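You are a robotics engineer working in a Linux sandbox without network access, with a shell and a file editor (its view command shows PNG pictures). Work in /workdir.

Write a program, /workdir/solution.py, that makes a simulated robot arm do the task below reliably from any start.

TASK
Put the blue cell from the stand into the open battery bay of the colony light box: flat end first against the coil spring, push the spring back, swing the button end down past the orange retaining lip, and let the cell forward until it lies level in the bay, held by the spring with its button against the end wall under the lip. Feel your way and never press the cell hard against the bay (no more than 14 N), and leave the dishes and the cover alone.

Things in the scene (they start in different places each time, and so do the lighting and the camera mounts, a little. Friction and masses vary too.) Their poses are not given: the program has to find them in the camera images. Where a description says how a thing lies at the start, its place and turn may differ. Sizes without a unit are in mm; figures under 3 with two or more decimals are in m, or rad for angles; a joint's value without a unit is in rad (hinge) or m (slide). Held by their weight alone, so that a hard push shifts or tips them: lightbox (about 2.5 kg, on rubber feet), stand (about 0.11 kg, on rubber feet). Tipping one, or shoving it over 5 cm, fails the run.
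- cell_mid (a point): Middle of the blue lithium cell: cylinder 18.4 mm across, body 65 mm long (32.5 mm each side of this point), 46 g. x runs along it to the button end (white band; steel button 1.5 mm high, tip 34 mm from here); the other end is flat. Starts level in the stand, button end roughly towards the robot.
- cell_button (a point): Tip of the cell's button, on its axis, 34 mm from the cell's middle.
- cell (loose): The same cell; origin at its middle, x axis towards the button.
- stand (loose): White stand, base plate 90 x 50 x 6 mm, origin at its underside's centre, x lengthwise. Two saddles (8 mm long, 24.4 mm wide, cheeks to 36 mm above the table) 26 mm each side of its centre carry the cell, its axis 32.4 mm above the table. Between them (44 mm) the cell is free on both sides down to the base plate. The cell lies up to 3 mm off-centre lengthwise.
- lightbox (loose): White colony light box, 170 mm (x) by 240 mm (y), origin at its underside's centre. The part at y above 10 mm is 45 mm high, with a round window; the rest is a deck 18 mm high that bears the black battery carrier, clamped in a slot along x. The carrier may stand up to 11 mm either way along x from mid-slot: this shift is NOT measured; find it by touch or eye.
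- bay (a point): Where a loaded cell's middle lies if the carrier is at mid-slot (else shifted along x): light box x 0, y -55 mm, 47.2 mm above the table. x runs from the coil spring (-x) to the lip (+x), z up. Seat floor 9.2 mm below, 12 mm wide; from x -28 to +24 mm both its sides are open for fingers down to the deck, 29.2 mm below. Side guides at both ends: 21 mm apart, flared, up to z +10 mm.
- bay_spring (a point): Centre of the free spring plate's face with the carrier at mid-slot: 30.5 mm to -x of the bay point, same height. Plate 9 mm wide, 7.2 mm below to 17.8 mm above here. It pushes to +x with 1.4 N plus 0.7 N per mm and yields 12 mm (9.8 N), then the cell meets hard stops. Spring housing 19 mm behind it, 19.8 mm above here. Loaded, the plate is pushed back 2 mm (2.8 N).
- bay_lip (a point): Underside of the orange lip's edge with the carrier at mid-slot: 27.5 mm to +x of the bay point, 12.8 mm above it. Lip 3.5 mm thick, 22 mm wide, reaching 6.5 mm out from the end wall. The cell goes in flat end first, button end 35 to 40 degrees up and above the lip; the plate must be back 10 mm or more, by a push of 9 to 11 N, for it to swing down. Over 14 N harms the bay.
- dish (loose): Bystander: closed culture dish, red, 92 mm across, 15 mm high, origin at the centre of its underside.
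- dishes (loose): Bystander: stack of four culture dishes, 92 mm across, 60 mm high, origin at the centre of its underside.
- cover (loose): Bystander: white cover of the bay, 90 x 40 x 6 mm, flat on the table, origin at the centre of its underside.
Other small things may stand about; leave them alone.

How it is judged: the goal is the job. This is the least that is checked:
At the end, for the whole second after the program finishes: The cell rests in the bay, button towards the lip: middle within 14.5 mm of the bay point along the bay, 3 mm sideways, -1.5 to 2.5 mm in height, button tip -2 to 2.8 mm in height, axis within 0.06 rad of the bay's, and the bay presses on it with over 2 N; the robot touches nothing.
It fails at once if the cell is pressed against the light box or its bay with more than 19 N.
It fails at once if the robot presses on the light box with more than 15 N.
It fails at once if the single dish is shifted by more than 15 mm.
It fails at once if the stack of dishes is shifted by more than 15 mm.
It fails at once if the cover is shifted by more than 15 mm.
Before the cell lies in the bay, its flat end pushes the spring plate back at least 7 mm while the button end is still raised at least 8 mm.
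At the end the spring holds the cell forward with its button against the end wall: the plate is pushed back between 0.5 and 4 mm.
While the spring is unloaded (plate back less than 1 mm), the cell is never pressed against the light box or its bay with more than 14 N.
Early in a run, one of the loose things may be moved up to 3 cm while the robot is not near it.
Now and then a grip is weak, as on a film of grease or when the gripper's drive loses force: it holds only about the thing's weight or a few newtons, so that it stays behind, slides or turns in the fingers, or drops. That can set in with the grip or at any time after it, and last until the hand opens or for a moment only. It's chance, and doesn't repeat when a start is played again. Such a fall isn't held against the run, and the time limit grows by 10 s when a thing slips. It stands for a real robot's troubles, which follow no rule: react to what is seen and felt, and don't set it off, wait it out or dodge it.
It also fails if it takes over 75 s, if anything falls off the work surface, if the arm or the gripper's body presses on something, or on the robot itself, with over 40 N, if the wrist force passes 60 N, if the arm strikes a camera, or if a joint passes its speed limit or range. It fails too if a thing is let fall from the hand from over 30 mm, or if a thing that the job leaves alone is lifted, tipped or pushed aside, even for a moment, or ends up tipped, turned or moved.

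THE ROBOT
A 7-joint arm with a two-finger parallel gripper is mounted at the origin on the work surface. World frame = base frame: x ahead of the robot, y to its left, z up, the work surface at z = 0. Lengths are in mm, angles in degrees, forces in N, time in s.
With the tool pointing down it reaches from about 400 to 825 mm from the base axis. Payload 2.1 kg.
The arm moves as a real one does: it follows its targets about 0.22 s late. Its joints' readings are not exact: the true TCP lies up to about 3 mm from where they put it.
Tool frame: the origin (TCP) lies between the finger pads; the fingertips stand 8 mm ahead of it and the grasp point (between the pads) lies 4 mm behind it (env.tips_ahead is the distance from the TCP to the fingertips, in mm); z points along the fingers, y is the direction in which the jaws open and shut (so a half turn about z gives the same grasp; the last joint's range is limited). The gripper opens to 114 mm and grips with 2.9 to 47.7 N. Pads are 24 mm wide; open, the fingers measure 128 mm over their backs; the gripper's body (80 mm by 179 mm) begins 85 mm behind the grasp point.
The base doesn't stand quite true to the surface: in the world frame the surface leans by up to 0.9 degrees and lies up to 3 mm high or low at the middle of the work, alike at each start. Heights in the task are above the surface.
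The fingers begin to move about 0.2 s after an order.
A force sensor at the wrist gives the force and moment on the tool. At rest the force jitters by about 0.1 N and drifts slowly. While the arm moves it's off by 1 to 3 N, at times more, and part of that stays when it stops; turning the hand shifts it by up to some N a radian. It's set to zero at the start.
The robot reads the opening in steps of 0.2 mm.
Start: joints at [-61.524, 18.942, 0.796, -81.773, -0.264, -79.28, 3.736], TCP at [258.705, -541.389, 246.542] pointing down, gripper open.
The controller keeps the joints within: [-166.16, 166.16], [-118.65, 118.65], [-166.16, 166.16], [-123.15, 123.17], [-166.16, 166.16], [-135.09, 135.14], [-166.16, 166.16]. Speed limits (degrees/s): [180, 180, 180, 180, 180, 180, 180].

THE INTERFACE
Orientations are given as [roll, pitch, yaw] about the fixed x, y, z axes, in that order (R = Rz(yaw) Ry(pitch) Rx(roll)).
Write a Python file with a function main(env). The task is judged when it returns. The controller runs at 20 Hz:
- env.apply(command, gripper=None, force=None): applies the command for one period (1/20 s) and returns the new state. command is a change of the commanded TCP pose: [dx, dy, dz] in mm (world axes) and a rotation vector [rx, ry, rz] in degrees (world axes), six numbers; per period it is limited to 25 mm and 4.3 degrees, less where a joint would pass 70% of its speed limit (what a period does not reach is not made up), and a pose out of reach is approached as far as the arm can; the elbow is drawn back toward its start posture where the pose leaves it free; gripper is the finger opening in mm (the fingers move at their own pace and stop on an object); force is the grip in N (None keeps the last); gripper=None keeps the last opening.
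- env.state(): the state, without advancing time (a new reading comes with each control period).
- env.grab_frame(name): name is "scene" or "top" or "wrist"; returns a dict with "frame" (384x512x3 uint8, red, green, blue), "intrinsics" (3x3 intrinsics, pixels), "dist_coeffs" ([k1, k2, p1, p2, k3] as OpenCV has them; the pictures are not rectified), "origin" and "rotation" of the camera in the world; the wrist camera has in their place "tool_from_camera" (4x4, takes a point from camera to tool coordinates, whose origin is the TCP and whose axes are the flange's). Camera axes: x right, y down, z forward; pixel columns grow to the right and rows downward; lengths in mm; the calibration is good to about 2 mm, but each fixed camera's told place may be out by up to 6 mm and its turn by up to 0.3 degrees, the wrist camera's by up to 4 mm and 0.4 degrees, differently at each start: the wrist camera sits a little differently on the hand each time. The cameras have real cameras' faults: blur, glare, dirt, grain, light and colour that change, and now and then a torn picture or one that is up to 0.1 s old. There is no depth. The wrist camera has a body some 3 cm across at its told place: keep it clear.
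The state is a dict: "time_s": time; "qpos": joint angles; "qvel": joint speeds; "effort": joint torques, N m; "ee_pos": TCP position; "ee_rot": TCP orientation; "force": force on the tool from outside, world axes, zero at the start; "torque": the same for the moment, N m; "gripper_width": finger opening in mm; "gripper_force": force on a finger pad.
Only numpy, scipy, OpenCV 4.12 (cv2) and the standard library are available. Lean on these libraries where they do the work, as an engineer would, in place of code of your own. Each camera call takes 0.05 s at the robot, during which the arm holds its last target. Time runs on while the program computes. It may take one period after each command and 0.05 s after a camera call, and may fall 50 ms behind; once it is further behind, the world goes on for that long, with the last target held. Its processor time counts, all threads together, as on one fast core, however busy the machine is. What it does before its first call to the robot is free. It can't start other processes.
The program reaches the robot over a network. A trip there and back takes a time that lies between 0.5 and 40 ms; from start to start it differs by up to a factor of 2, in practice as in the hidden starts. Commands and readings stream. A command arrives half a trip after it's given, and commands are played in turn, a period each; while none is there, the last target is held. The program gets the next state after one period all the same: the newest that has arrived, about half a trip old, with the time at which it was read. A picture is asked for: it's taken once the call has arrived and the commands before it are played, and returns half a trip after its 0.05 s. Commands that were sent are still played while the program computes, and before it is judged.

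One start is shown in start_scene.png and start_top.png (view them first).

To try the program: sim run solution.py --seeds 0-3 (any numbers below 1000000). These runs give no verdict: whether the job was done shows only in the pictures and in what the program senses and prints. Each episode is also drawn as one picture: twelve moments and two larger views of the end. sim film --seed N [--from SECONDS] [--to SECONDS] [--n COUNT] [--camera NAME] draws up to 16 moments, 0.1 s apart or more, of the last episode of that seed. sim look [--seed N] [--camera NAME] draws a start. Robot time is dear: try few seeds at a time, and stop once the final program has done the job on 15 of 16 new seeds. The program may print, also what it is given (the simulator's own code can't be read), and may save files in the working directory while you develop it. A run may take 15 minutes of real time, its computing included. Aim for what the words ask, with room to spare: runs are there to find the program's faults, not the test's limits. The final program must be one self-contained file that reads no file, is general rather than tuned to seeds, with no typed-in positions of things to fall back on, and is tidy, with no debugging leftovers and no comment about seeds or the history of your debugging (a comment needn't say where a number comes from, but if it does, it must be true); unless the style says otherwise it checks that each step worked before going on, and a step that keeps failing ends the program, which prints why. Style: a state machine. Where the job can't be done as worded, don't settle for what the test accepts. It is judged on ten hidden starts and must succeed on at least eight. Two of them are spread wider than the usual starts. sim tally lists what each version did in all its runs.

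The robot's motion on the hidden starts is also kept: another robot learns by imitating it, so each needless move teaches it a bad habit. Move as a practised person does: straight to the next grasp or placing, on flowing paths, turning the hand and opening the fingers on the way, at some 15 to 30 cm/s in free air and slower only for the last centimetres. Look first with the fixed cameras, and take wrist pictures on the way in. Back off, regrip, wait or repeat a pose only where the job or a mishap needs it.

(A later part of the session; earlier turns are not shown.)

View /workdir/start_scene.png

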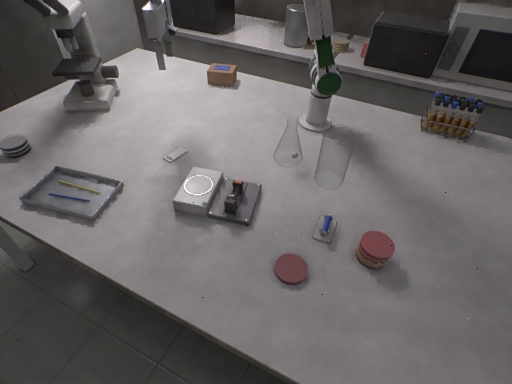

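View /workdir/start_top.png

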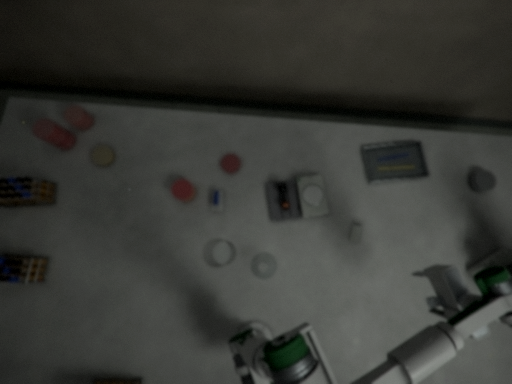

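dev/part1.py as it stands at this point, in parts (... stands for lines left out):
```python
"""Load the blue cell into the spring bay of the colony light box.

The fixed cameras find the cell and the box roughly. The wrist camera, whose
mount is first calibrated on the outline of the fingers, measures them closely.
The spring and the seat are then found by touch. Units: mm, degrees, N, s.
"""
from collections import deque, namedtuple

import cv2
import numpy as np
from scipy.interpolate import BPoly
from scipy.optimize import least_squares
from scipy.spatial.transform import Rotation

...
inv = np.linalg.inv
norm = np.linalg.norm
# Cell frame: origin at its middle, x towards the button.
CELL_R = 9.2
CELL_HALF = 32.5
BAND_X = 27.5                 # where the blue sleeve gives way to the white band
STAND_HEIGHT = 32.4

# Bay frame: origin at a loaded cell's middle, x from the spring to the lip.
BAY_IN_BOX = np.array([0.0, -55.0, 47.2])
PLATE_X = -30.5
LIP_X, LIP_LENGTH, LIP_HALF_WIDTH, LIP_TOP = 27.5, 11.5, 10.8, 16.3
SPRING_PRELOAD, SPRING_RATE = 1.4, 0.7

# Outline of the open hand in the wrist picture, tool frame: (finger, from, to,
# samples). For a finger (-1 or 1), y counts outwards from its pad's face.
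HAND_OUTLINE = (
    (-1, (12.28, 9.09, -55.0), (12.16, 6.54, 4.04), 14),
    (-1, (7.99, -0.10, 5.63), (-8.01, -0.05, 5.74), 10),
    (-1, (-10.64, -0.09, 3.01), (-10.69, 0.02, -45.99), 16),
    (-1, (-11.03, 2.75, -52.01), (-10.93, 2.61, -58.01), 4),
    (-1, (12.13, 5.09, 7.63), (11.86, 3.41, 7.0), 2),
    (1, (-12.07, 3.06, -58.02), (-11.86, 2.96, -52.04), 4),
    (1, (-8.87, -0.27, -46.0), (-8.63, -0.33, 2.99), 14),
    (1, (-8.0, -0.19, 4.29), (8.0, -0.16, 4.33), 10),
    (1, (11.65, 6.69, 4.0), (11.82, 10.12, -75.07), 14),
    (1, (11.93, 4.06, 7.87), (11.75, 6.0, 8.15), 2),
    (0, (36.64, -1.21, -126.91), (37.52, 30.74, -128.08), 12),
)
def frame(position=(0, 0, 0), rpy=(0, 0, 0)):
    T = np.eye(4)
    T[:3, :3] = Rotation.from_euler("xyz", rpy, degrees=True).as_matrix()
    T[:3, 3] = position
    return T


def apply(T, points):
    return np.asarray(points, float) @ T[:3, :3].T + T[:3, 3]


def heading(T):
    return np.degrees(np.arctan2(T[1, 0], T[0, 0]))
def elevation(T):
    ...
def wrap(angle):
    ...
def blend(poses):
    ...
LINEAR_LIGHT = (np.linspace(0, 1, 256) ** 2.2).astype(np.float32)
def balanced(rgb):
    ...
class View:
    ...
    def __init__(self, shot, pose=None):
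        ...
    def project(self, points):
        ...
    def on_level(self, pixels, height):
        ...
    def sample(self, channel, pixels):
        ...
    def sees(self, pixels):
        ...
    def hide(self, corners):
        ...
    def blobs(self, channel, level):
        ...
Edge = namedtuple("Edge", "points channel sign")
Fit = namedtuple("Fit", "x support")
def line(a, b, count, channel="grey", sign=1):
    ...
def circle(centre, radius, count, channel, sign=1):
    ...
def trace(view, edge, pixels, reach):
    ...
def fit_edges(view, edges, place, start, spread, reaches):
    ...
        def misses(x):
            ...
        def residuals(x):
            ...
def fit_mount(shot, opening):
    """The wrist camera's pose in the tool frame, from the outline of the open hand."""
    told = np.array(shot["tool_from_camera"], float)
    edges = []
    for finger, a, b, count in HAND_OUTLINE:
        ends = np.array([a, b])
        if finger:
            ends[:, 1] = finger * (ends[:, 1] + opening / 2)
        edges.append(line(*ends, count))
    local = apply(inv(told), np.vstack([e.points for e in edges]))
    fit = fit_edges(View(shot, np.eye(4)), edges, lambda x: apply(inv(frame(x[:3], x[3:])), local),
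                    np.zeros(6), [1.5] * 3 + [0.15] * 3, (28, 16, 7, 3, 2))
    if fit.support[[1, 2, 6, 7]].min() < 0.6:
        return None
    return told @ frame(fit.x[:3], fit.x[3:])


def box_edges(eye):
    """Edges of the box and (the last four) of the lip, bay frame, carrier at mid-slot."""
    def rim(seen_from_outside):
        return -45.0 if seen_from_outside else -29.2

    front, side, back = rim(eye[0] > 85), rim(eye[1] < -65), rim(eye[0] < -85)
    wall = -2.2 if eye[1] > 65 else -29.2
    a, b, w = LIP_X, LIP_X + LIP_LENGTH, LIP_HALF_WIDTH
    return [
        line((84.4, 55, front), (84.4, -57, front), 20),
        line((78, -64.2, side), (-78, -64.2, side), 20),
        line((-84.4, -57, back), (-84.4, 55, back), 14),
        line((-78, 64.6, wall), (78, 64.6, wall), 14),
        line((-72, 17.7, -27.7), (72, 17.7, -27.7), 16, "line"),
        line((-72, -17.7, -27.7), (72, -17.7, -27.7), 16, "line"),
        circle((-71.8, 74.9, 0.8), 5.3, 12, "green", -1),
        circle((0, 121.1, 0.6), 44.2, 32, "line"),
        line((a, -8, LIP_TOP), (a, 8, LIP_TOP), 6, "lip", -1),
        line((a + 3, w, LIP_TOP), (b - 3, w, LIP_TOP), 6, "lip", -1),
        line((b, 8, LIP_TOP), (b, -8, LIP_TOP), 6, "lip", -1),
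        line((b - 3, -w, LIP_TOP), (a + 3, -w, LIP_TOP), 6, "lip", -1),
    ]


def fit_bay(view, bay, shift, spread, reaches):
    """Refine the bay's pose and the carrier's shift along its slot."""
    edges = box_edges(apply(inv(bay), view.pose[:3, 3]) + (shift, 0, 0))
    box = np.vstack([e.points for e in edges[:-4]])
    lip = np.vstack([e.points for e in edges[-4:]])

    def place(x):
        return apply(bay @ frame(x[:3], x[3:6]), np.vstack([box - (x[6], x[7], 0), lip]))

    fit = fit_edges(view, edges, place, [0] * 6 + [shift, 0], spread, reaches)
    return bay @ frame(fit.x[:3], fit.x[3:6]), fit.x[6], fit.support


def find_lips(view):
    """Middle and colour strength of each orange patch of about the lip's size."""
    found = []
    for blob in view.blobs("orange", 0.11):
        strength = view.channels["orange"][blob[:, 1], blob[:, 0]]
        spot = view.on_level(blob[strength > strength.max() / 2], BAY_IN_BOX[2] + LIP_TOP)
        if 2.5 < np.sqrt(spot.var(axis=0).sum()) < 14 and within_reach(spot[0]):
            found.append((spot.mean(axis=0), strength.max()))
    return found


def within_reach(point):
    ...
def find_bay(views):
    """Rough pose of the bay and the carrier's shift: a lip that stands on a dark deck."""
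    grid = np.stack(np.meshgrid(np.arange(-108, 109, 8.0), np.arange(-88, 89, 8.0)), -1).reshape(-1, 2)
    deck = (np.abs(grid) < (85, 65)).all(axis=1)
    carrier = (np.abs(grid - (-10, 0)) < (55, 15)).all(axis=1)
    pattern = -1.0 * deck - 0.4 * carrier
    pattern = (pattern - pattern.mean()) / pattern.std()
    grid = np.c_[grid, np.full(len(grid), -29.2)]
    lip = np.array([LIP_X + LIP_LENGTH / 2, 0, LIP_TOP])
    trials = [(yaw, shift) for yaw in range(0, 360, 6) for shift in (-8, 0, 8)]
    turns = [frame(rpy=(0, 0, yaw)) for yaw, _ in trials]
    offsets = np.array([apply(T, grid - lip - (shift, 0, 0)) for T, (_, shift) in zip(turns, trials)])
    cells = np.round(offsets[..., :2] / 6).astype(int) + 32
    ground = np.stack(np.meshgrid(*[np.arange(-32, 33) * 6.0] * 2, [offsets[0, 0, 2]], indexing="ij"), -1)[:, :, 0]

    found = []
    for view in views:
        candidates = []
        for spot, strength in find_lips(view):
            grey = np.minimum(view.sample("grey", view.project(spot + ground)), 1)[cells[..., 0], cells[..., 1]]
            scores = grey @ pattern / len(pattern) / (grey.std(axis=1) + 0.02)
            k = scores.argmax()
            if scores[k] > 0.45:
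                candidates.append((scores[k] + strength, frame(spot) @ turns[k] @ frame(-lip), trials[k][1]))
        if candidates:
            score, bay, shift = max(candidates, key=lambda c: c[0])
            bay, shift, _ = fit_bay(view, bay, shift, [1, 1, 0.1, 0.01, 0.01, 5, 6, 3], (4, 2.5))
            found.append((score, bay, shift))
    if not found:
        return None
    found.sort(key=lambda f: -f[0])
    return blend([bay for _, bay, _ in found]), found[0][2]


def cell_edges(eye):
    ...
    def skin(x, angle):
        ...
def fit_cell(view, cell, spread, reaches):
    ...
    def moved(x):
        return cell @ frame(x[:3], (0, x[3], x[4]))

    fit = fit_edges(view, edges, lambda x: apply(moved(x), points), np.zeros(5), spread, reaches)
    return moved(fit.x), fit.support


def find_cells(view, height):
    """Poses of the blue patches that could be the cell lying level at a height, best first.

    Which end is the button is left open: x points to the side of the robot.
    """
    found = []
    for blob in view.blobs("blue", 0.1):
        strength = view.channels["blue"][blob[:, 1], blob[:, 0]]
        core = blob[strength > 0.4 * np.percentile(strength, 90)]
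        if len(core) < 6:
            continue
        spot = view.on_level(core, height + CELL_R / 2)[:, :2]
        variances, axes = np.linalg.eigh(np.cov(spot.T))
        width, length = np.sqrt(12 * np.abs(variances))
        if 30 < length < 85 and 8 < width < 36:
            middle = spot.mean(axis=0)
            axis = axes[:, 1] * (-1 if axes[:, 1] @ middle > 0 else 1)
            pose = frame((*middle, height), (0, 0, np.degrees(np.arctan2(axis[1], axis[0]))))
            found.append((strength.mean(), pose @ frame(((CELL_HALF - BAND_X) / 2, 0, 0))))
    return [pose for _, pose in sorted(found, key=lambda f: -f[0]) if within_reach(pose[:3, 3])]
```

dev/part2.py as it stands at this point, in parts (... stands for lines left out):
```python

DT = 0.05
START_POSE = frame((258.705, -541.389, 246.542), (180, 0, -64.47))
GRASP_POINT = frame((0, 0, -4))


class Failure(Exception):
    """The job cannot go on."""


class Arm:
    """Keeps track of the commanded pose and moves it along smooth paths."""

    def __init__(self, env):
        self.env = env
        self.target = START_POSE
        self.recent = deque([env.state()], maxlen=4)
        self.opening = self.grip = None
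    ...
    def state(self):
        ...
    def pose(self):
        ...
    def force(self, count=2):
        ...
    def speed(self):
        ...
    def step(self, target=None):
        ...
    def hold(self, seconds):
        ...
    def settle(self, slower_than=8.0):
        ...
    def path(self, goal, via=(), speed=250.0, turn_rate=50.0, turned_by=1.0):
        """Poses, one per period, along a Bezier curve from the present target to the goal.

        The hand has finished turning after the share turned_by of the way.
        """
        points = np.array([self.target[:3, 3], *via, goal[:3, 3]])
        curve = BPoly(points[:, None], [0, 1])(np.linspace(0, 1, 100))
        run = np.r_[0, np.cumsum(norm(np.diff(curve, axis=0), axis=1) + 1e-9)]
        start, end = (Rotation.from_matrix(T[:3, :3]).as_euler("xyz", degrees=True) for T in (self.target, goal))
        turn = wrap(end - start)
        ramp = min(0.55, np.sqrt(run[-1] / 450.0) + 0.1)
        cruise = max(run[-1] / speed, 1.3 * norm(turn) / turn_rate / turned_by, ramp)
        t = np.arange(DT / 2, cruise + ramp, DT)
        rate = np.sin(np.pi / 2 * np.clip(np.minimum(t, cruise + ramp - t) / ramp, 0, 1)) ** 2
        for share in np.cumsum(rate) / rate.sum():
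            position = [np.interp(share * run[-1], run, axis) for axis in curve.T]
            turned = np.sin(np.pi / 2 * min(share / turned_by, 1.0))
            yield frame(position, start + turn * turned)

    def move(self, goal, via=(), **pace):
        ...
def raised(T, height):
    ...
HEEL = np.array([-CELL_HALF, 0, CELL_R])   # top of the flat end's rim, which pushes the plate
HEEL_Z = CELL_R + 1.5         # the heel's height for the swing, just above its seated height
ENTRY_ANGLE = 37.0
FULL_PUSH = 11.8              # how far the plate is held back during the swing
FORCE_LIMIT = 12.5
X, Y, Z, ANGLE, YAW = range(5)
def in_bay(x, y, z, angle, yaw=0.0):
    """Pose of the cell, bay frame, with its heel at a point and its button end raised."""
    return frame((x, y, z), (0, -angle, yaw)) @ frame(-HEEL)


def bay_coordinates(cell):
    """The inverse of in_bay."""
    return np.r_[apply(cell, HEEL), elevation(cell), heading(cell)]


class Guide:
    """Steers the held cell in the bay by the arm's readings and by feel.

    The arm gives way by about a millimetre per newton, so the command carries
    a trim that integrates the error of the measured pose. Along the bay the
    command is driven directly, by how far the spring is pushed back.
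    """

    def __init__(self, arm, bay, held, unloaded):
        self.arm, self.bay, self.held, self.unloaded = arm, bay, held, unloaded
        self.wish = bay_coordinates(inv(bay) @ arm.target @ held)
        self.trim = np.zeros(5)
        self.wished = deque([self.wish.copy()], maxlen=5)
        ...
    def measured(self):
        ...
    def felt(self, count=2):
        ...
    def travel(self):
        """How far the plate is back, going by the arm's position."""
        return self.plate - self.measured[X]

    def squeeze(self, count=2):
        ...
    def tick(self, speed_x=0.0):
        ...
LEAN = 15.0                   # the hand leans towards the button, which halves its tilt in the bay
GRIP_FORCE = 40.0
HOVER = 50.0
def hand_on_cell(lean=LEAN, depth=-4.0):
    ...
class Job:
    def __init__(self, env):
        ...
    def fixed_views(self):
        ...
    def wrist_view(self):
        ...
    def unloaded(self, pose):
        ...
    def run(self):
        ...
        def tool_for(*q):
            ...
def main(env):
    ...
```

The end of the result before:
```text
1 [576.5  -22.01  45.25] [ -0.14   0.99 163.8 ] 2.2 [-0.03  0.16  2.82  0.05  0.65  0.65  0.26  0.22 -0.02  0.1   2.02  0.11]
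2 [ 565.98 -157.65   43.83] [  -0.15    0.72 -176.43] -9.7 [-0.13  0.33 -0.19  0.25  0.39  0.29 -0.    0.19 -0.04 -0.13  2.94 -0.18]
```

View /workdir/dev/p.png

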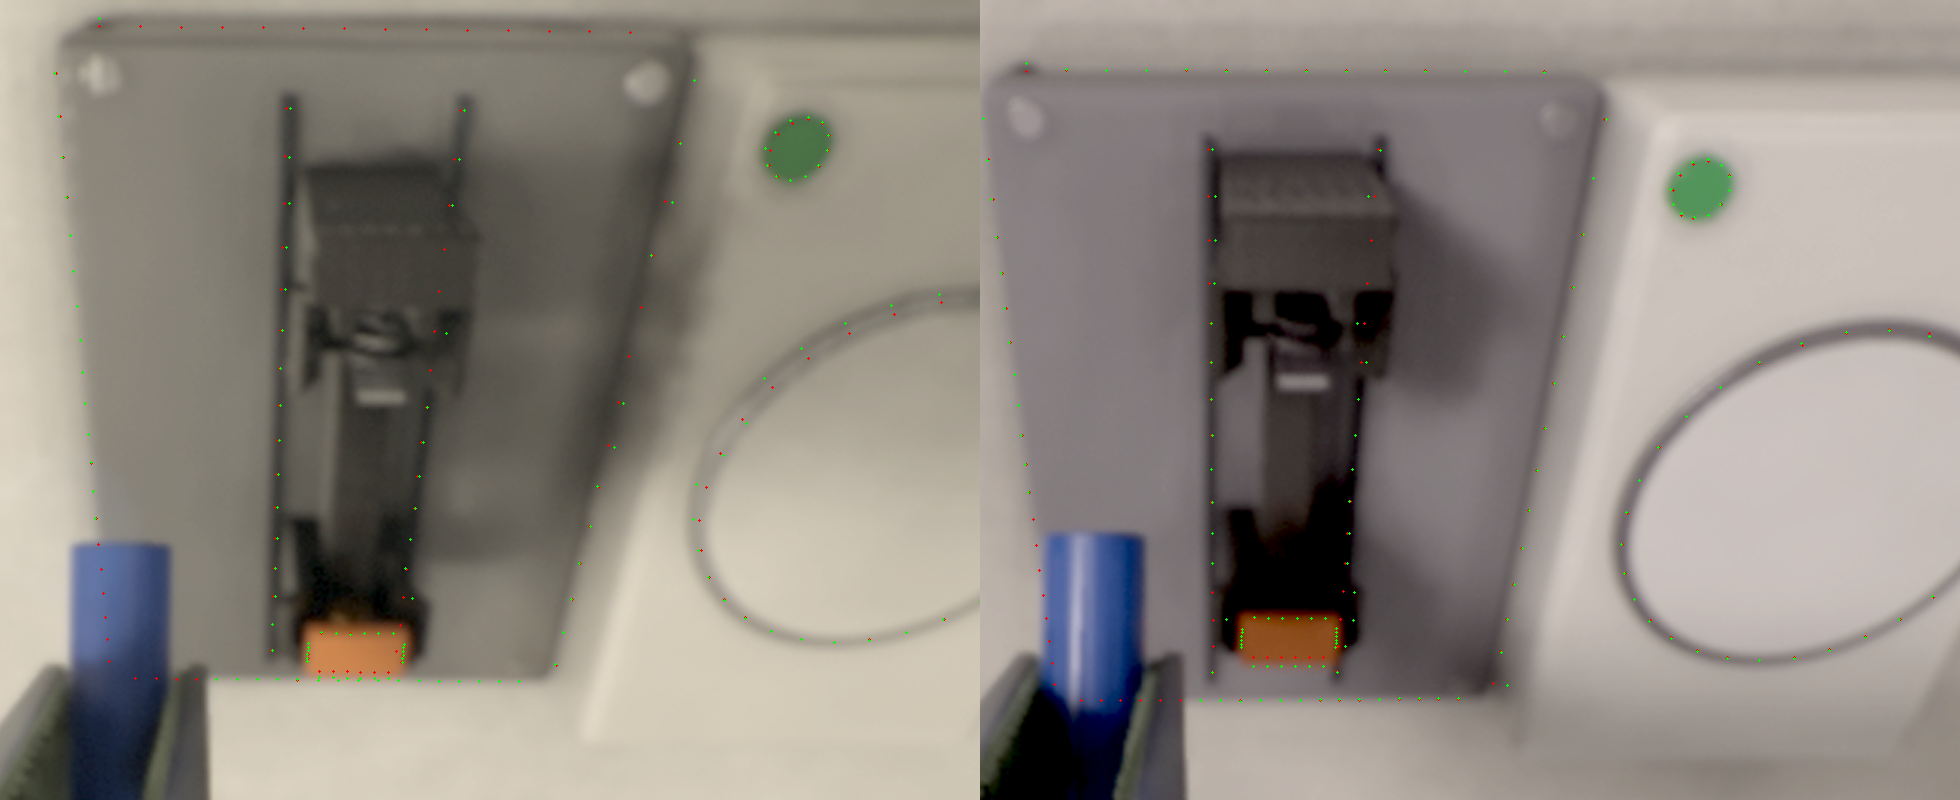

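```bash
cd /workdir/dev; python3 - <<'E'
s=open('part1.py').read()
s=s.replace('from collections import deque, namedtuple\n','from collections import Counter, deque, namedtuple\nfrom enum import Enum, auto\n')
s=s.replace('27.5, 11.5, 10.8, 16.3','27.5, 12.5, 10.8, 16.3')
a=s.index('def box_edges');b=s.index('def find_lips')
s=s[:a]+'''def box_edges(eye):
    """Edges of the box and (the last three) of the lip, bay frame, carrier at mid-slot."""
    def rim(seen_from_outside):
        return -45.0 if seen_from_outside else DECK_Z

    front, side, back = rim(eye[0] > 85), rim(eye[1] < -65), rim(eye[0] < -85)
    wall = -2.2 if eye[1] > 65 else DECK_Z
    a, b, w = LIP_X, LIP_X + LIP_LENGTH, LIP_HALF_WIDTH
    return [
        line((84.4, 55, front), (84.4, -57, front), 20),
        line((78, -64.4, side), (-78, -64.4, side), 24),
        line((-84.4, -57, back), (-84.4, 55, back), 6),
        line((-78, 64.6, wall), (78, 64.6, wall), 12),
        line((-72, 18, -27.7), (72, 18, -27.7), 12, "line"),
        line((-72, -17.5, -27.7), (72, -17.5, -27.7), 20, "line"),
        circle((-71.8, 74.9, 0.8), 5.4, 16, "green", -1),
        circle((0, 121.1, 0.6), 44.3, 32, "line"),
        line((a + 3, w, LIP_TOP), (b - 3, w, LIP_TOP), 8, "lip", -1),
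        line((b, 8, LIP_TOP), (b, -8, LIP_TOP), 8, "lip", -1),
        line((b - 3, -w, LIP_TOP), (a + 3, -w, LIP_TOP), 8, "lip", -1),
    ]


def fit_bay(view, bay, shift, spread, reaches):
    """Refine the bay's pose and the carrier's shift along its slot.

    spread is for the bay's place, its turn, the shift and the carrier's side play.
    """
    edges = box_edges(apply(inv(bay), view.pose[:3, 3]) + (shift, 0, 0))
    box = np.vstack([e.points for e in edges[:-3]])
    lip = np.vstack([e.points for e in edges[-3:]])

    def place(x):
        return apply(bay @ frame(x[:3], x[3:6]), np.vstack([box - (x[6], x[7], 0), lip]))

    fit = fit_edges(view, edges, place, [0] * 6 + [shift, 0], spread, reaches)
    return bay @ frame(fit.x[:3], fit.x[3:6]), fit.x[6], fit.support


'''+s[b:]
s=s.replace('BAY_IN_BOX = np.array([0.0, -55.0, 47.2])\n','BAY_HEIGHT = 47.2             # above the table\nDECK_Z = -29.2\n').replace('BAY_IN_BOX[2]','BAY_HEIGHT').replace('len(grid), -29.2)','len(grid), DECK_Z)')
s=s.replace('SPRING_PRELOAD,','LIP_MIDDLE = np.array([LIP_X + LIP_LENGTH / 2, 0, LIP_TOP])\nSPRING_PRELOAD,',1)
s=s.replace("    lip = np.array([LIP_X + LIP_LENGTH / 2, 0, LIP_TOP])\n","").replace('grid - lip -','grid - LIP_MIDDLE -').replace('frame(-lip)','frame(-LIP_MIDDLE)')
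s=s.replace('''def find_cells(view, height):''','''def fit_best_cell(view, guesses, spread):
    """Fit the cell from several guesses; returns the best fit, or None if none is good."""
    fits = [fit_cell(view, guess, spread, (14, 7, 3, 2)) for guess in guesses]
    cell, support = max(fits, key=lambda fit: fit[1].sum())
    return cell if outline_agrees(support) else None


def outline_agrees(support):
    return support[:2].max() > 0.6 and support[2:].min() > 0.35 and support.mean() > 0.55


def band_is_ahead(view, cell):
    """Whether the white band lies at the +x end of the fitted sleeve.

    Next to the sleeve the band is brighter than what lies behind it, while at
    the flat end the cell's own shade lies there.
    """
    def brightness(near, far):
        patch = [(x, y, CELL_R - 1) for x in np.linspace(near, far, 4) for y in (-3, 0, 3)]
        return view.sample("grey", view.project(apply(cell, [patch]))).mean()

    ahead = brightness(BAND_X + 1.5, BAND_X + 3.5) / brightness(BAND_X + 7, BAND_X + 10)
    behind = brightness(-CELL_HALF - 1.5, -CELL_HALF - 3.5) / brightness(-CELL_HALF - 7, -CELL_HALF - 10)
    return ahead > behind


def find_cells(view, height):''')
open('part1.py','w').write(s)
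E
cat > part2.py <<'E'


# ------------------------------------------------------------------- robot

DT = 0.05
START_POSE = frame((258.705, -541.389, 246.542), (180, 0, -64.47))
MAX_TWIST = 155.0             # the hand's heading away from the arm's plane, short of the last joint's limit


def twist(pose):
    return wrap(heading(pose) - np.degrees(np.arctan2(pose[1, 3], pose[0, 3])))


class Arm:
    """Keeps track of the commanded pose and moves it along smooth paths."""

    def __init__(self, env):
        self.env = env
        self.target = START_POSE
        self.recent = deque([env.state()], maxlen=4)
        self.opening = None

    @property
    def state(self):
        return self.recent[-1]

    @property
    def pose(self):
        return frame(self.state["ee_pos"], self.state["ee_rot"])

    def force(self, count=2):
        return np.mean([s["force"] for s in list(self.recent)[-count:]], axis=0)

    def speed(self):
        a, b = list(self.recent)[-3:][0], self.state
        return norm(np.subtract(b["ee_pos"], a["ee_pos"])) / max(b["time_s"] - a["time_s"], DT)

    def step(self, target=None):
        target = self.target if target is None else target
        turn = Rotation.from_matrix(target[:3, :3] @ self.target[:3, :3].T).as_rotvec(degrees=True)
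        command = np.r_[target[:3, 3] - self.target[:3, 3], turn]
        share = 1 / max(1, norm(command[:3]) / 22, norm(turn) / 3.5)
        self.target = frame(self.target[:3, 3] + share * command[:3]) @ rotation(share * turn, self.target)
        self.recent.append(self.env.apply(share * command, self.opening, GRIP_FORCE))

    def hold(self, seconds):
        for _ in range(round(seconds / DT)):
            self.step()

    def settle(self):
        self.hold(0.2)
        for _ in range(20):
            if self.speed() < 8:
                break
            self.step()
        if norm(self.pose[:3, 3] - self.target[:3, 3]) > 8:    # a command was cut short
            self.target = self.pose

    def relax(self):
        """Take the strain out of the arm: command it to where it is."""
        here = self.pose
        self.step(here)
        self.step(here)

    def path(self, goal, via, speed, turned_by):
        """Poses, one per period, along a Bezier curve from the present target to the goal."""
        points = np.array([self.target[:3, 3], *via, goal[:3, 3]])
        curve = BPoly(points[:, None], [0, 1])(np.linspace(0, 1, 100))
        run = np.r_[0, np.cumsum(norm(np.diff(curve, axis=0), axis=1) + 1e-9)]
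        start, end = (Rotation.from_matrix(T[:3, :3]).as_euler("xyz", degrees=True) for T in (self.target, goal))
        turn = wrap(end - start)
        twisted = twist(goal) - twist(self.target)
        turn[2] = twisted + wrap(turn[2] - twisted)            # the way round that the last joint allows
        ramp = min(0.55, np.sqrt(run[-1] / 450.0) + 0.1)
        cruise = max(run[-1] / speed, norm(turn) / 40.0 / turned_by, ramp)
        t = np.arange(DT / 2, cruise + ramp, DT)
        rate = np.sin(np.pi / 2 * np.clip(np.minimum(t, cruise + ramp - t) / ramp, 0, 1)) ** 2
        for share in np.cumsum(rate) / rate.sum():
            position = [np.interp(share * run[-1], run, axis) for axis in curve.T]
            yield frame(position, start + turn * np.sin(np.pi / 2 * min(share / turned_by, 1.0)))

    def move(self, goal, via=(), speed=250.0, turned_by=1.0, stop_if=None):
        """Move to a goal, done with turning after a share of the way. False if stopped early."""
        for pose in self.path(goal, via, speed, turned_by):
            self.step(pose)
            if stop_if and stop_if():
                return False
        return True


# --------------------------------------------------------------- insertion

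HEEL = np.array([-CELL_HALF, 0, CELL_R])     # top of the flat end's rim, which pushes the plate
CHIN = np.array([CELL_HALF, 0, -CELL_R])     # bottom of the button end's rim, which passes the lip
HEEL_Z = CELL_R + 1.5         # the heel's height for the swing, just above its seated height
ENTRY_ANGLE = 37.0
RESTING = (7.8, 27.5)         # heel height and angle of a cell that leans on the lip
SWING_PUSH = 11.2             # how far the plate is held back during the swing
LOADED_PUSH = 2.0
FORCE_LIMIT = 12.5
X, Y, Z, ANGLE, YAW = range(5)


def in_bay(x, y, z, angle, yaw=0.0):
    """Pose of the cell, bay frame, with its heel at a point and its button end raised."""
    return frame((x, y, z), (0, -angle, yaw)) @ frame(-HEEL)


def bay_coordinates(cell):
    """The inverse of in_bay."""
    return np.r_[apply(cell, HEEL), elevation(cell), heading(cell)]


class Guide:
    """Steers the held cell in the bay by the arm's readings and by feel.

    The arm gives way to the spring by several millimetres, and not only in the
    direction of the push. So the command is the wished pose plus a trim, which
    is learnt from position and force errors and scaled with the spring's load.
    Along the bay the command is driven directly.
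    """

    POSITION_GAIN = np.array([0, 1.5, 1.5, 1.0, 1.0])
    FORCE_GAIN = np.array([0, 1.2, 0.8, 0, 0])

    def __init__(self, arm, bay, held, zero):
        self.arm, self.bay, self.held, self.zero = arm, bay, held, zero
        self.wish = bay_coordinates(inv(bay) @ arm.target @ held)
        self.trim = np.zeros(5)
        self.wished = deque([self.wish.copy()], maxlen=5)      # as long as the arm lags
        self.plate = PLATE_X

    @property
    def measured(self):
        return bay_coordinates(inv(self.bay) @ self.arm.pose @ self.held)

    def felt(self, count=2):
        """Force on the cell, bay frame."""
        return (self.arm.force(count) - self.zero) @ self.bay[:3, :3]

    def travel(self):
        """How far the plate is back, going by the arm's position."""
        return self.plate - self.measured[X]

    def squeeze(self, count=2):
        """How far the plate is back, going by the force; its end stop is three times as stiff."""
        back = (self.felt(count)[X] - SPRING_PRELOAD) / SPRING_RATE
        return min(back, 12 + (back - 12) / 3)

    def slipped(self, margin):
        """The hand has gone further back than the spring's force accounts for."""
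        return self.travel() - max(self.squeeze(), 0) > margin

    def over_lip(self):
        return apply(in_bay(*self.measured), CHIN)[Z] > LIP_TOP - 2

    def approach(self, axis, value, rate):
        self.wish[axis] += np.clip(value - self.wish[axis], -rate * DT, rate * DT)

    def tick(self, speed_x, learn=True):
        """One period, moving along the bay at a speed."""
        self.wish[X] += speed_x * DT
        load = np.clip((self.travel() + 1) / SWING_PUSH, 0, 1)
        if learn and load > 0:
            change = self.POSITION_GAIN * (self.wished[0] - self.measured)
            change += self.FORCE_GAIN * np.r_[self.felt(), 0, 0]
            self.trim = np.clip(self.trim + DT * change, -7, 7)
        self.wished.append(self.wish.copy())
        self.arm.step(self.bay @ in_bay(*(self.wish + load * self.trim)) @ inv(self.held))


# --------------------------------------------------------------------- job

GRIP_FORCE = 40.0
HOVER = 50.0                  # the hand's height above its grasp for a close look
TIME_LIMIT = 80.0
MAX_VISITS = 6


def hand_on_cell(low=False):
    """Pose of the tool in the cell's frame, its camera on the side of the flat end.

    The hand leans towards the button, which lessens its tilt in the bay. A
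    cell that lies low, on a flat surface, is taken nearer the fingertips.
    """
    lean, depth = (5.0, 2.0) if low else (15.0, -4.0)
    return frame((1.5, 0, 0), (180, -lean, 180)) @ frame((0, 0, -depth))


class Failure(Exception):
    """The job cannot go on."""


class State(Enum):
    CALIBRATE = auto()
    SURVEY = auto()
    APPROACH = auto()
    INSPECT = auto()
    GRASP = auto()
    CARRY = auto()
    AIM = auto()
    ENTER = auto()
    PRESS = auto()
    SWING = auto()
    SEAT = auto()
    RELEASE = auto()
    CHECK = auto()
    DONE = auto()
    # After a mishap only:
    SEARCH = auto()
    SET_DOWN = auto()
    REGRIP = auto()


class Job:
    """The state machine; each state is the method of its name and returns the next state."""

    def __init__(self, env):
        self.env = env
        self.arm = Arm(env)
        self.mount = None         # wrist camera in the tool frame
        self.cell = None          # where the cell lies while it is not held
        self.stand = None         # where it lay in the stand
        self.in_stand = True
        self.hand = hand_on_cell()
        self.held = None          # the cell in the tool frame
        self.bay = self.shift = None
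        self.zero = None          # the force reading with nothing touched
        self.guide = None
        self.push = SWING_PUSH
        self.withdrawn = False
        self.trouble = "nothing"

    def run(self):
        state, visits = State.CALIBRATE, Counter()
        while state is not State.DONE:
            visits[state] += 1
            if visits[state] > MAX_VISITS:
                raise Failure(f"{state.name} keeps failing: {self.trouble}")
            if self.arm.state["time_s"] > TIME_LIMIT:
                raise Failure(f"out of time at {state.name}; last trouble: {self.trouble}")
            state = getattr(self, state.name.lower())()

    def setback(self, why, state):
        self.trouble = why
        print(f"{self.arm.state['time_s']:.1f} s: {why}; next {state.name}")
        return state

    # Senses

    def fixed_views(self):
        return [View(self.env.grab_frame(name)) for name in ("scene", "top")]

    def wrist_view(self):
        shot = self.env.grab_frame("wrist")
        self.arm.recent.append(self.env.state())
        tool = self.arm.pose
        view = View(shot, tool @ self.mount)
        half = self.arm.state["gripper_width"] / 2
        for side in (-1, 1):
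            view.hide(apply(tool, [(x, side * (half + y), z) for x in (-12, 12)
                                   for y, z in ((0, 6), (6.5, 8), (0, -90), (11, -90))]))
        view.hidden[315:] = 1     # the gripper's body
        return view

    def hand_empty(self):
        return self.arm.state["gripper_width"] < 1.4 * CELL_R

    def grip_firm(self):
        state = self.arm.state
        return 1.4 * CELL_R < state["gripper_width"] < 2.15 * CELL_R and state["gripper_force"] > 0.7 * GRIP_FORCE

    def bumped(self, limit=4.0):
        return norm(self.arm.force() - self.zero) > limit

    def measure_held(self, view):
        """The cell's pose in the tool frame, or None; the fingers keep it in their middle plane."""
        tool = self.arm.pose
        expected = tool @ self.held
        cell, support = fit_cell(view, expected, [3, 0.5, 2, 3, 0.3], (6, 3, 2))
        if outline_agrees(support) and abs(elevation(inv(expected) @ cell)) < 3:
            return inv(tool) @ fit_cell(view, expected, [3, 0.5, 1.5, 0.6, 0.3], (6, 3, 2))[0]
        guesses = [expected @ frame((slide, 0, 0), (0, pitch, 0)) for slide in (-12, 0, 12) for pitch in (-22, 0, 22)]
        cell = fit_best_cell(view, guesses, [8, 0.5, 5, 15, 0.5])
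        return None if cell is None else inv(tool) @ cell

    def support_height(self, cell):
        """Height of the axis of a cell that lies at this place."""
        if norm(cell[:2, 3] - self.stand[:2, 3]) < 14 and abs(cell[:3, 0] @ self.stand[:3, 0]) > 0.98:
            return STAND_HEIGHT
        x, y, _ = apply(inv(self.bay), cell[:3, 3])
        if abs(x + self.shift) > 85 or not -65 < y < 175:
            return CELL_R
        if y > 65:
            return 45 + CELL_R
        return BAY_HEIGHT + (8 if abs(y) < 10 else DECK_Z + CELL_R)

    # Motions

    def tool_for(self, *coordinates):
        return self.bay @ in_bay(*coordinates) @ inv(self.held)

    def grasp_pose(self):
        """The hand's pose on the cell, turned no further than the last joint allows."""
        pose = self.cell @ self.hand
        excess = twist(pose) - np.clip(twist(pose), -MAX_TWIST, MAX_TWIST)
        return frame(pose[:3, 3]) @ rotation((0, 0, -excess), pose)

    def close_fingers(self, meanwhile=None):
        self.arm.opening = 8
        self.arm.step()
        if meanwhile:
            meanwhile()
        for _ in range(16):
            self.arm.step()
            if self.grip_firm():
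                break
        held = inv(self.arm.pose) @ self.cell
        self.held = frame((held[0, 3], 0, held[2, 3])) @ rotation((0, 0, 0), inv(self.hand))
        return self.grip_firm()

    def open_fingers(self, opening):
        self.arm.opening = opening
        for _ in range(14):
            self.arm.step()
            if self.arm.state["gripper_width"] > min(opening - 2, 27):
                break

    def withdraw(self):
        self.arm.opening = 40
        self.arm.move(raised(self.arm.target, HOVER), speed=150)
        self.withdrawn = True

    def find_box(self):
        """Update the bay's rough pose, since the box may have been moved."""
        found = find_bay(self.fixed_views())
        if found:
            self.bay, self.shift = found

    # States

    def calibrate(self):
        self.mount = fit_mount(self.env.grab_frame("wrist"), self.arm.state["gripper_width"])
        if self.mount is None:
            return self.setback("the wrist camera does not see the fingers clearly", State.CALIBRATE)
        return State.SURVEY

    def survey(self):
        views = self.fixed_views()
        scene, top = (find_cells(view, STAND_HEIGHT) for view in views)
        both = [blend([a, b]) for a in scene for b in top if norm(a[:3, 3] - b[:3, 3]) < 35]
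        cells, box = both + scene + top, find_bay(views)
        if not cells or not box:
            return self.setback("the fixed cameras do not show both cell and light box", State.SURVEY)
        self.cell = self.stand = cells[0]
        self.bay, self.shift = box
        return State.APPROACH

    def approach(self):
        """Go above the cell, on a long way in a bow that keeps clear of things near the base."""
        hover = raised(self.grasp_pose(), HOVER)
        a, b = self.arm.target[:3, 3], hover[:3, 3]
        way = norm(b[:2] - a[:2])
        middle = (a + b) / 2
        if way > 400:
            middle[:2] *= max(1, 620 / norm(middle[:2]))
        middle[2] = max(a[2], b[2]) + min(way / 10, 20)
        self.arm.opening = 64
        self.arm.move(hover, [middle, b + (0, 0, min(way / 3, 90))], speed=290)
        self.arm.settle()
        return State.INSPECT

    def inspect(self):
        """Measure the cell with the wrist camera."""
        view = self.wrist_view()
        self.zero = self.arm.force(4)
        rough = self.cell
        guesses = [c for c in find_cells(view, rough[2, 3]) if norm(c[:3, 3] - rough[:3, 3]) < 60][:1] or [rough]
        if self.in_stand:
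            guesses = [c if c[:3, 0] @ rough[:3, 0] > 0 else end_for_end(c) for c in guesses]
            cell = fit_best_cell(view, guesses, [4, 4, 2.5, 0.5, 4])
        else:
            cell = fit_best_cell(view, [guesses[0] @ frame(rpy=(0, p, 0)) for p in (0, -18, 18)], [5, 5, 4, 3, 6])
        if cell is None:
            if norm(guesses[0][:2, 3] - rough[:2, 3]) > 10:
                self.cell = guesses[0]
                return self.setback("the cell is not where it was", State.APPROACH)
            again = self.trouble == "the cell's outline is unclear"
            return self.setback("the cell's outline is unclear", State.SEARCH if again else State.INSPECT)
        if self.in_stand:
            self.stand = cell
        elif not band_is_ahead(view, cell):
            cell = end_for_end(cell)
        self.cell = cell
        if abs(twist(self.grasp_pose()) - twist(self.arm.target)) > 30:
            return State.APPROACH
        return State.GRASP

    def grasp(self):
        goal = self.grasp_pose()
        self.arm.opening = 34
        if not self.arm.move(goal, [raised(goal, HOVER * 0.65)[:3, 3], raised(goal, HOVER / 2)[:3, 3]],
                             speed=100 if self.in_stand else 35, turned_by=0.7, stop_if=lambda: self.bumped(5)):
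            self.arm.relax()
            if self.arm.pose[2, 3] > goal[2, 3] + 4:
                self.withdraw()
                return self.setback("the fingers met something on the way to the cell", State.SEARCH)
        self.arm.hold(0.1)
        if self.close_fingers(self.find_box):
            return State.CARRY
        if not self.hand_empty():
            self.open_fingers(30)
            if self.close_fingers():
                return self.setback("the first grip was weak and was renewed", State.CARRY)
        self.open_fingers(34)
        self.withdraw()
        return self.setback("no firm grip on the cell", State.SEARCH)

    def carry(self):
        """Bring the cell, already tilted, just above and beside the bay, which stays in view."""
        hover = self.tool_for(PLATE_X + 8, -35, 55, ENTRY_ANGLE)
        a, b = self.arm.target[:3, 3], hover[:3, 3]
        top = max(b[2] + 25, a[2] + 50)
        via = [(*a[:2], top - 20), (*a[:2], top + 10), (*(0.75 * b + 0.25 * a)[:2], top + 20)]
        if not self.arm.move(hover, via, stop_if=self.hand_empty):
            return self.setback("the cell slipped from the fingers", State.SEARCH)
        self.arm.settle()
        return State.AIM

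    def aim(self):
        """Measure the cell in the fingers and the bay in one wrist picture."""
        view = self.wrist_view()
        self.zero = self.arm.force(4)
        if self.hand_empty():
            return self.setback("the cell slipped from the fingers", State.SEARCH)
        held = self.measure_held(view)
        if held is None:
            return self.setback("the cell in the fingers is unclear", State.AIM)
        self.held = held
        view.hide(apply(self.arm.pose @ held, [(x, y, z) for x in (-33, 34) for y in (-9, 9) for z in (-7, 7)]))

        lip = apply(self.bay, LIP_MIDDLE)
        lips = [(spot, strength) for spot, strength in find_lips(view) if norm(spot - lip) < 50]
        moved = frame(max(lips, key=lambda found: found[1])[0] - lip) if lips else np.eye(4)
        bay, shift, support = fit_bay(view, moved @ self.bay, self.shift, [5, 5, 3, 0.5, 0.5, 3, 8, 0.7], (14, 7, 3, 2))
        if support[-3:].min() < 0.5 or support[:-3].mean() < 0.5:
            rough = self.bay
            self.find_box()
            far = norm(self.bay[:3, 3] - rough[:3, 3]) > 8
            return self.setback("the bay is unclear", State.CARRY if far else State.AIM)
        self.bay, self.shift = bay, shift
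        return State.ENTER

    def enter(self):
        """Lower the flat end in front of the spring plate."""
        off = bay_coordinates(hand_on_cell() @ self.held) - bay_coordinates(np.eye(4))
        usable = -7 < off[X] < 3.5 and abs(off[ANGLE]) < 15
        goal = self.tool_for(PLATE_X + 4, 0, HEEL_Z, ENTRY_ANGLE)
        via = [goal[:3, 3] + self.bay[:3, :3] @ d for d in ((4, 0, 40), (4, 0, 25))]
        if not self.arm.move(goal, via, speed=80, turned_by=0.6, stop_if=lambda: self.hand_empty() or self.bumped()):
            if self.hand_empty():
                return self.setback("the cell slipped from the fingers", State.SEARCH)
            self.arm.relax()
            return self.setback("the cell met something on its way into the bay", State.CARRY)
        self.guide = Guide(self.arm, self.bay, self.held, self.zero)
        for _ in range(3):
            self.guide.tick(-6, learn=False)
        if not (usable and self.grip_firm()):
            return self.setback("the grip will not do for pushing the spring", State.SET_DOWN)
        return State.PRESS

    def press(self):
        """Push the spring back, feeling where its plate is."""
        guide, touches = self.guide, []
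        for _ in range(round(6 / DT)):
            if 2.2 < guide.felt(1)[X] < 9.3:
                touches.append(guide.measured[X] + guide.squeeze(1))
                guide.plate = np.clip(touches[0], PLATE_X - 5, PLATE_X + 5)
            if guide.slipped(3.5 if touches else 6):
                return self.setback("the cell slides in the fingers", State.SET_DOWN)
            if norm(guide.felt()) > FORCE_LIMIT:
                return self.setback("the cell jams short of the spring's full travel", State.SET_DOWN)
            raising = guide.over_lip() and guide.wish[ANGLE] < ENTRY_ANGLE - 0.5
            if guide.squeeze() > self.push - 1.6 and not raising:
                guide.plate = np.median(touches[-5:]) if touches else guide.plate
                return State.SWING
            if raising:
                guide.approach(ANGLE, ENTRY_ANGLE, 15)
            guide.approach(Y, 0, 3)
            guide.approach(Z, HEEL_Z, 6)
            guide.approach(YAW, 0, 3)
            guide.tick(-np.clip(3.5 * (self.push - 0.5 - guide.squeeze()), -15, 16))
        return self.setback("the spring does not go back", State.SET_DOWN)

    def swing(self):
        """Turn the cell about its heel until it is level, keeping the spring back."""
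        guide = self.guide
        start = guide.wish[ANGLE]
        for share in np.linspace(0, 1, round((1.0 + start / 26) / DT)):
            guide.wish[ANGLE] = start * np.cos(np.pi / 2 * share) ** 2
            guide.tick(-3 * (self.push - 0.6 * guide.squeeze() - 0.4 * guide.travel()))
            if guide.slipped(3.5):
                return self.setback("the cell slides in the fingers", State.SET_DOWN)
            force = guide.felt()
            if norm(force) > FORCE_LIMIT or force[Z] > 7:
                if guide.measured[ANGLE] < 4:
                    break
                guide.wish[ANGLE] = guide.measured[ANGLE] + 1.5
                self.push = min(self.push + 0.4, 12.2) if force[X] < 10 else self.push
                for _ in range(6):
                    guide.tick(4, learn=False)
                return self.setback("the cell caught on its way down", State.PRESS)
        return State.SEAT

    def seat(self):
        """Let the cell forward under the lip and feel it down on to the seat."""
        guide = self.guide
        down = False
        for _ in range(round(5 / DT)):
            force, ahead = guide.felt(), guide.travel() - LOADED_PUSH
            if force[Z] > 2.0 + 0.4 * max(force[X] - 3, 0):
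                if not down:
                    guide.wish[Z] += 0.6
                down = True
            elif guide.wish[Z] > guide.measured[Z] - 7:
                guide.wish[Z] -= (1.0 if down else 3.0) * DT
            if ahead < 1.0 and down:
                return State.RELEASE
            if guide.travel() - guide.squeeze() > 6 or norm(force) > FORCE_LIMIT:
                break
            guide.tick(np.clip(4 * ahead, 0, 15), learn=False)
        return self.setback("the cell does not slide home", State.SET_DOWN)

    def release(self):
        self.open_fingers(30)
        self.withdraw()
        self.arm.settle()
        return State.CHECK

    def check(self):
        """See how the released cell lies in the bay."""
        view = self.wrist_view()
        self.zero = self.arm.force(4)
        spread = [4, 1.5, 1.5, 5, 1.5]
        home = in_bay(PLATE_X - LOADED_PUSH, 0, CELL_R, 0)

        def is_home(cell):
            return cell is not None and (np.abs(bay_coordinates(inv(self.bay) @ cell) - bay_coordinates(home))
                                         < (3.5, 3, 3.5, 4.5, 4)).all()

        cell = fit_best_cell(view, [self.bay @ home], spread)
        if not is_home(cell):
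            poses = [home, in_bay(PLATE_X, 0, *RESTING)] + [in_bay(PLATE_X - 9, 0, HEEL_Z, a) for a in (4, 12, 20)]
            cell = fit_best_cell(view, [self.bay @ pose for pose in poses], spread)
        if is_home(cell):
            if not self.withdrawn:
                self.withdraw()
                self.arm.settle()
            return State.DONE
        if cell is None:
            if self.trouble != "the cell is not seen in the bay":
                return self.setback("the cell is not seen in the bay", State.CHECK)
            if not self.withdrawn:
                self.withdraw()
            return self.setback("the cell is not in the bay", State.SEARCH)
        self.cell = cell
        return self.setback("the cell is not home yet", State.REGRIP)

    def set_down(self):
        """Let the cell rest in the bay, leaning on the lip if it is still above it, and let go."""
        self.arm.relax()
        self.arm.settle()
        if self.hand_empty():
            return self.setback("the cell slipped from the fingers", State.SEARCH)
        held = self.measure_held(self.wrist_view())
        self.held = self.held if held is None else held
        now = bay_coordinates(inv(self.bay) @ self.arm.pose @ self.held)
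        if now[ANGLE] > RESTING[1] - 3:
            if not self.arm.move(self.tool_for(PLATE_X, 0, *RESTING), speed=15, stop_if=lambda: self.bumped(8)):
                self.arm.relax()
            self.arm.hold(0.15)
        self.open_fingers(27)
        self.withdrawn = False
        self.arm.settle()
        return State.CHECK

    def regrip(self):
        """Take a fresh grip on the cell where it lies in the bay."""
        self.hand = hand_on_cell()
        goal = self.cell @ self.hand
        via = [raised(goal, HOVER / 2)[:3, 3]] if self.withdrawn else []
        self.arm.opening = 27
        if not self.arm.move(goal, via, speed=50 if self.withdrawn else 20, turned_by=0.7, stop_if=lambda: self.bumped(6)):
            self.arm.relax()
        self.arm.settle()
        self.withdrawn = False
        if not self.close_fingers():
            self.open_fingers(27)
            return self.setback("no firm grip on the cell", State.CHECK)
        held = self.measure_held(self.wrist_view())
        self.held = self.held if held is None else held
        self.guide = Guide(self.arm, self.bay, self.held, self.zero)
        return State.PRESS

    def search(self):
        """Find the cell again, wherever it has come to rest."""
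        self.arm.opening = 64
        self.arm.settle()
        last = None
        for _ in range(12):
            cell = self.spot_cell()
            if cell is None and last is None:
                break
            if cell is not None and last is not None and norm(cell[:3, 3] - last[:3, 3]) < 2.5:
                self.in_stand = cell[2, 3] == STAND_HEIGHT
                self.cell = cell if cell[:3, 0] @ self.stand[:3, 0] > 0 else end_for_end(cell)
                self.hand = hand_on_cell(low=not self.in_stand)
                return State.APPROACH
            last = cell
            self.arm.hold(0.2)
        if last is None and self.arm.target[2, 3] < 250:
            self.arm.move(raised(self.arm.target, 80))
        return self.setback("the cell is not seen at rest", State.SEARCH)

    def spot_cell(self):
        for look in (lambda: [self.wrist_view()], self.fixed_views):
            for view in look():
                for height in (CELL_R, 30.0, 55.0):
                    for cell in find_cells(view, height):
                        if abs(self.support_height(cell) - height) < 12:
                            again = find_cells(view, self.support_height(cell)) or [cell]
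                            return min(again, key=lambda c: norm(c[:3, 3] - cell[:3, 3]))
        return None


def main(env):
    try:
        Job(env).run()
        print("The cell is loaded.")
    except Failure as failure:
        print(f"Stopped: {failure}")
E
python3 - <<'E'
s=open('part1.py').read()
s=s.replace('''def apply(T, points):''','''def rotation(turn, T):
    """The orientation of T, without its position, after a turn about the world's axes."""
    R = np.eye(4)
    R[:3, :3] = Rotation.from_rotvec(turn, degrees=True).as_matrix() @ T[:3, :3]
    return R


def raised(T, height):
    return frame((0, 0, height)) @ T


def apply(T, points):''')
s=s.replace('''def band_is_ahead''','''def end_for_end(cell):
    """The pose with the same blue sleeve and the button at its other end."""
    return cell @ frame((BAND_X - CELL_HALF, 0, 0), (0, 0, 180))


def band_is_ahead''')
s=s.replace("if fit.support[[1, 2, 6, 7]].min() < 0.6:","if fit.support.mean() < 0.6 or fit.support[[1, 7]].max() < 0.6:")
open('part1.py','w').write(s)
E
cat >> wrap.py <<'E'

def _spy(name):
    f=getattr(Job,name)
    def g(self):
        self.env.now=name; self.env.t0=self.arm.state['time_s']; self.env.job=self; n0=len(self.env.log)
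        r=f(self); m=''
        G=self.guide
        if name=='inspect' and self.cell is not None: m='%s %.1f F0%s'%(self.cell[:3,3],heading(self.cell),self.zero)
        if name=='grasp' and self.held is not None: m='held%s y%.2f'%(self.held[:3,3],(inv(self.arm.pose)@self.cell)[1,3])
        if name=='aim': m='held%s %.1f bay%s%s s%.1f F1%s'%(self.held[:3,3],elevation(self.hand@self.held),self.bay[:3,3],Rotation.from_matrix(self.bay[:3,:3]).as_euler('xyz',degrees=True),self.shift,self.zero)
        if name in('press','swing','seat'):
            F=np.array([(l[3]['force']-self.zero)@self.bay[:3,:3] for l in self.env.log[n0-1:]])
            m='%s F%s plate %.1f trim%s max%.1f'%(G.measured,G.felt(),G.plate,G.trim[1:],norm(F,axis=1).max())
        if name=='check': m='F3%s %s'%(self.zero,_last[0] is not None and bay_coordinates(inv(self.bay)@_last[0]))
        if self.held is not None: self.env.note.update(bay=self.bay,held=self.held,mount=self.mount)
        self.env.note.setdefault('states',[]).append((name,self.env.t0,self.bay,self.held,self.shift,self.cell))
        if m or name not in('calibrate','survey','approach','carry','enter','release'): print(' %5.1f %s %s'%(self.arm.state['time_s'],name,m))
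        return r
    setattr(Job,name,g)
for _s in State:
    if _s is not State.DONE: _spy(_s.name.lower())
_last=[None];_fbc=fit_best_cell
def fit_best_cell(*a):
    _last[0]=_fbc(*a); return _last[0]
E
cat > mk.sh <<'E'
cd /workdir/dev; cat part1.py part2.py > ../solution.py; cat ../solution.py wrap.py $1 > try.py
E
sh mk.sh; cd ..; sim run dev/try.py --seeds 2-5
```

```text
seed 2: ran (18.47 s, 0.29 s of it while the program computed)
  peaks (forces smoothed over 0.04 s; joint_speed as a share of its limit): {'wrist_N': 10.88, 'joint_speed': 0.34}
  printed:
       4.9 inspect [557.13 252.37  32.33] 167.2 F0[0.37 0.32 0.12]
       6.3 grasp held[ 2.37  0.   -4.08] y-0.09
       8.4 aim held[ 1.45 -0.3  -3.16] -0.1 bay[575.61 -21.84  44.61][ -0.1    0.62 163.68] s3.4 F1[ 0.17  0.3  -0.92]
      11.5 press [-41.36   0.7   10.33  37.54  -0.03] F[8.17 1.31 0.53] plate -31.5 trim[-0.13  0.38 -0.4   0.16] max8.4
      13.9 swing [-41.74   0.09  10.68   0.82   0.06] F[9.57 0.   1.06] plate -31.5 trim[ 1.02  5.24 -1.3   0.1 ] max11.4
      15.5 seat [-33.1    0.05  10.73  -0.7    0.09] F[ 2.5  -0.1   2.02] plate -31.5 trim[ 1.02  5.24 -1.3   0.1 ] max9.7
      17.0 check F3[-0.08  0.04 -0.08] [-32.46   0.45  11.6    4.16   0.74]
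    The cell is loaded.
    /workdir/dev/runs/r004_597.pkl
seed 3: ran (17.91 s, 0.25 s of it while the program computed)
  peaks (forces smoothed over 0.04 s; joint_speed as a share of its limit): {'wrist_N': 10.57, 'joint_speed': 0.38}
  printed:
       4.2 inspect [537.43 168.76  32.49] -166.6 F0[-0.53 -0.05 -0.41]
       5.7 grasp held[ 2.9   0.   -4.01] y-0.22
       8.1 aim held[ 1.81 -0.18 -2.9 ] -0.1 bay[ 564.39 -157.67   43.72][  -0.16    0.54 -176.47] s-8.0 F1[-0.39 -0.16 -0.79]
      11.2 press [-42.51   0.16  10.38  37.51  -0.11] F[ 8.28 -1.44  0.14] plate -32.5 trim[-1.52  0.21 -0.44  0.01] max8.5
      13.6 swing [-42.95  -0.01  10.53   0.83   0.11] F[ 9.39 -1.78  0.79] plate -32.5 trim[-5.92  4.35 -1.43  0.27] max11.1
      14.9 seat [-35.    -0.16  10.77  -0.76   0.01] F[3.24 0.15 2.03] plate -32.5 trim[-5.92  4.35 -1.43  0.27] max9.7
      16.5 check F3[-0.57 -0.05 -0.2 ] [-32.25   0.03  10.96   2.97   0.18]
    The cell is loaded.
    /workdir/dev/runs/r003_146.pkl
seed 4: ran (52.28 s, 1.28 s of it while the program computed)
  peaks (forces smoothed over 0.04 s; joint_speed as a share of its limit): {'wrist_N': 11.71, 'joint_speed': 0.49}
  printed:
       4.4 inspect [412.64 236.06  30.15] -158.6 F0[ 1.37 -0.37 -0.12]
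       5.8 grasp held[ 1.24  0.   -3.44] y0.01
    8.3 s: the bay is unclear; next AIM
       8.3 aim held[ 1.82 -0.33 -2.64] -0.0 bay[523.93 -96.58  47.2 ][  0.     0.   162.67] s1.5 F1[ 0.93 -0.08 -0.69]
    8.6 s: the bay is unclear; next AIM
       8.6 aim held[ 1.79 -0.34 -2.53] -0.0 bay[523.46 -96.47  47.2 ][  0.     0.   162.86] s1.8 F1[ 0.9  -0.01 -0.72]
    8.8 s: the bay is unclear; next AIM
       8.8 aim held[ 1.85 -0.34 -2.64] 0.0 bay[524.02 -96.94  47.2 ][  0.   0. 163.] s1.4 F1[ 0.93 -0.08 -0.67]
    9.0 s: the bay is unclear; next AIM
       9.0 aim held[ 1.67 -0.39 -2.31] 0.0 bay[ 521.86 -100.47   47.2 ][  0.     0.   156.69] s3.4 F1[ 0.94 -0.2  -0.69]
       9.3 aim held[ 1.81 -0.38 -2.53] 0.1 bay[532.   -95.31  45.35][  0.21   0.64 162.77] s2.6 F1[ 0.95 -0.38 -0.71]
      12.3 press [-42.75   0.11  10.26  37.47  -0.09] F[8.3  0.   0.16] plate -32.8 trim[-0.25  0.21 -0.41  0.14] max8.4
      14.7 swing [-42.99  -0.33  11.13   0.81   0.3 ] F[ 9.91 -0.5   1.58] plate -32.8 trim[-0.18  4.73 -1.22 -0.01] max11.1
      15.9 seat [-35.61  -0.35  11.12  -0.47   0.27] F[5.12 0.38 3.67] plate -32.8 trim[-0.18  4.73 -1.22 -0.01] max10.0
    17.4 s: the cell is not home yet; next REGRIP
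      17.4 check F3[ 0.6  -0.18  0.02] [-31.91  -0.61  12.35  19.76   1.56]
      19.4 regrip 
    20.5 s: the cell slides in the fingers; next SET_DOWN
      20.5 press [-39.06   0.15   9.63  31.27   0.04] F[0.05 0.21 0.63] plate -30.5 trim[-0.45  2.3  -0.4   0.01] max7.9
    20.8 s: the cell slipped from the fingers; next SEARCH
      20.8 set_down 
      21.5 search 
      22.7 inspect [534.62 -95.66  50.64] -15.1 F0[ 0.69 -0.42 -0.06]
      27.4 inspect [535.08 -94.89  56.45] -18.2 F0[1.57 1.46 0.28]
    31.5 s: no firm grip on the cell; next SEARCH
      31.5 grasp held[0.52 0.   3.66] y-0.39
      32.1 search 
      36.7 inspect [534.94 -95.73  51.05] -16.2 F0[ 0.75 -0.34 -0.11]
      41.3 inspect [535.07 -95.    56.89] -19.0 F0[ 1.52  1.24 -0.17]
    45.4 s: no firm grip on the cell; next SEARCH
      45.4 grasp held[-1.14  0.    2.58] y-0.40
      46.0 search 
      50.9 inspect [534.28 -93.02  17.9 ] -17.6 F0[ 0.77 -0.39 -0.41]
    Stopped: APPROACH keeps failing: no firm grip on the cell
    /workdir/dev/runs/r006_76.pkl
seed 5: ran (17.36 s, 0.3 s of it while the program computed)
  peaks (forces smoothed over 0.04 s; joint_speed as a share of its limit): {'wrist_N': 10.9, 'joint_speed': 0.42}
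  printed:
       4.1 inspect [478.86 177.8   31.96] 154.8 F0[-0.5  -0.4  -0.27]
       5.6 grasp held[ 2.45  0.   -4.15] y-1.25
       7.7 aim held[ 1.96 -0.37 -2.63] -0.0 bay[545.49 -61.9   43.31][ -0.24   0.41 171.71] s-9.1 F1[ 0.29 -0.66 -0.53]
      10.8 press [-43.18   0.66  10.51  37.52  -0.25] F[8.22 0.64 0.83] plate -33.2 trim[-0.94  0.39 -0.43  0.27] max8.4
      13.2 swing [-43.64   0.4   11.     0.71   0.01] F[10.06  0.53  1.  ] plate -33.2 trim[-1.48  4.54 -1.37  0.39] max11.6
      14.4 seat [-36.15   0.36  11.24  -0.86   0.05] F[3.75 0.42 2.98] plate -33.2 trim[-1.48  4.54 -1.37  0.39] max10.1
      15.9 check F3[-0.69 -0.64 -0.36] [-33.13   0.69  12.46   3.66   0.9 ]
    The cell is loaded.
    /workdir/dev/runs/r005_40.pkl
seed 2 drawn, picture: /workdir/pics/film_32_2.png
seed 3 drawn, picture: /workdir/pics/film_32_3.png
seed 4 drawn, picture: /workdir/pics/film_32_4.png
seed 5 drawn, picture: /workdir/pics/film_32_5.png
4 run
```

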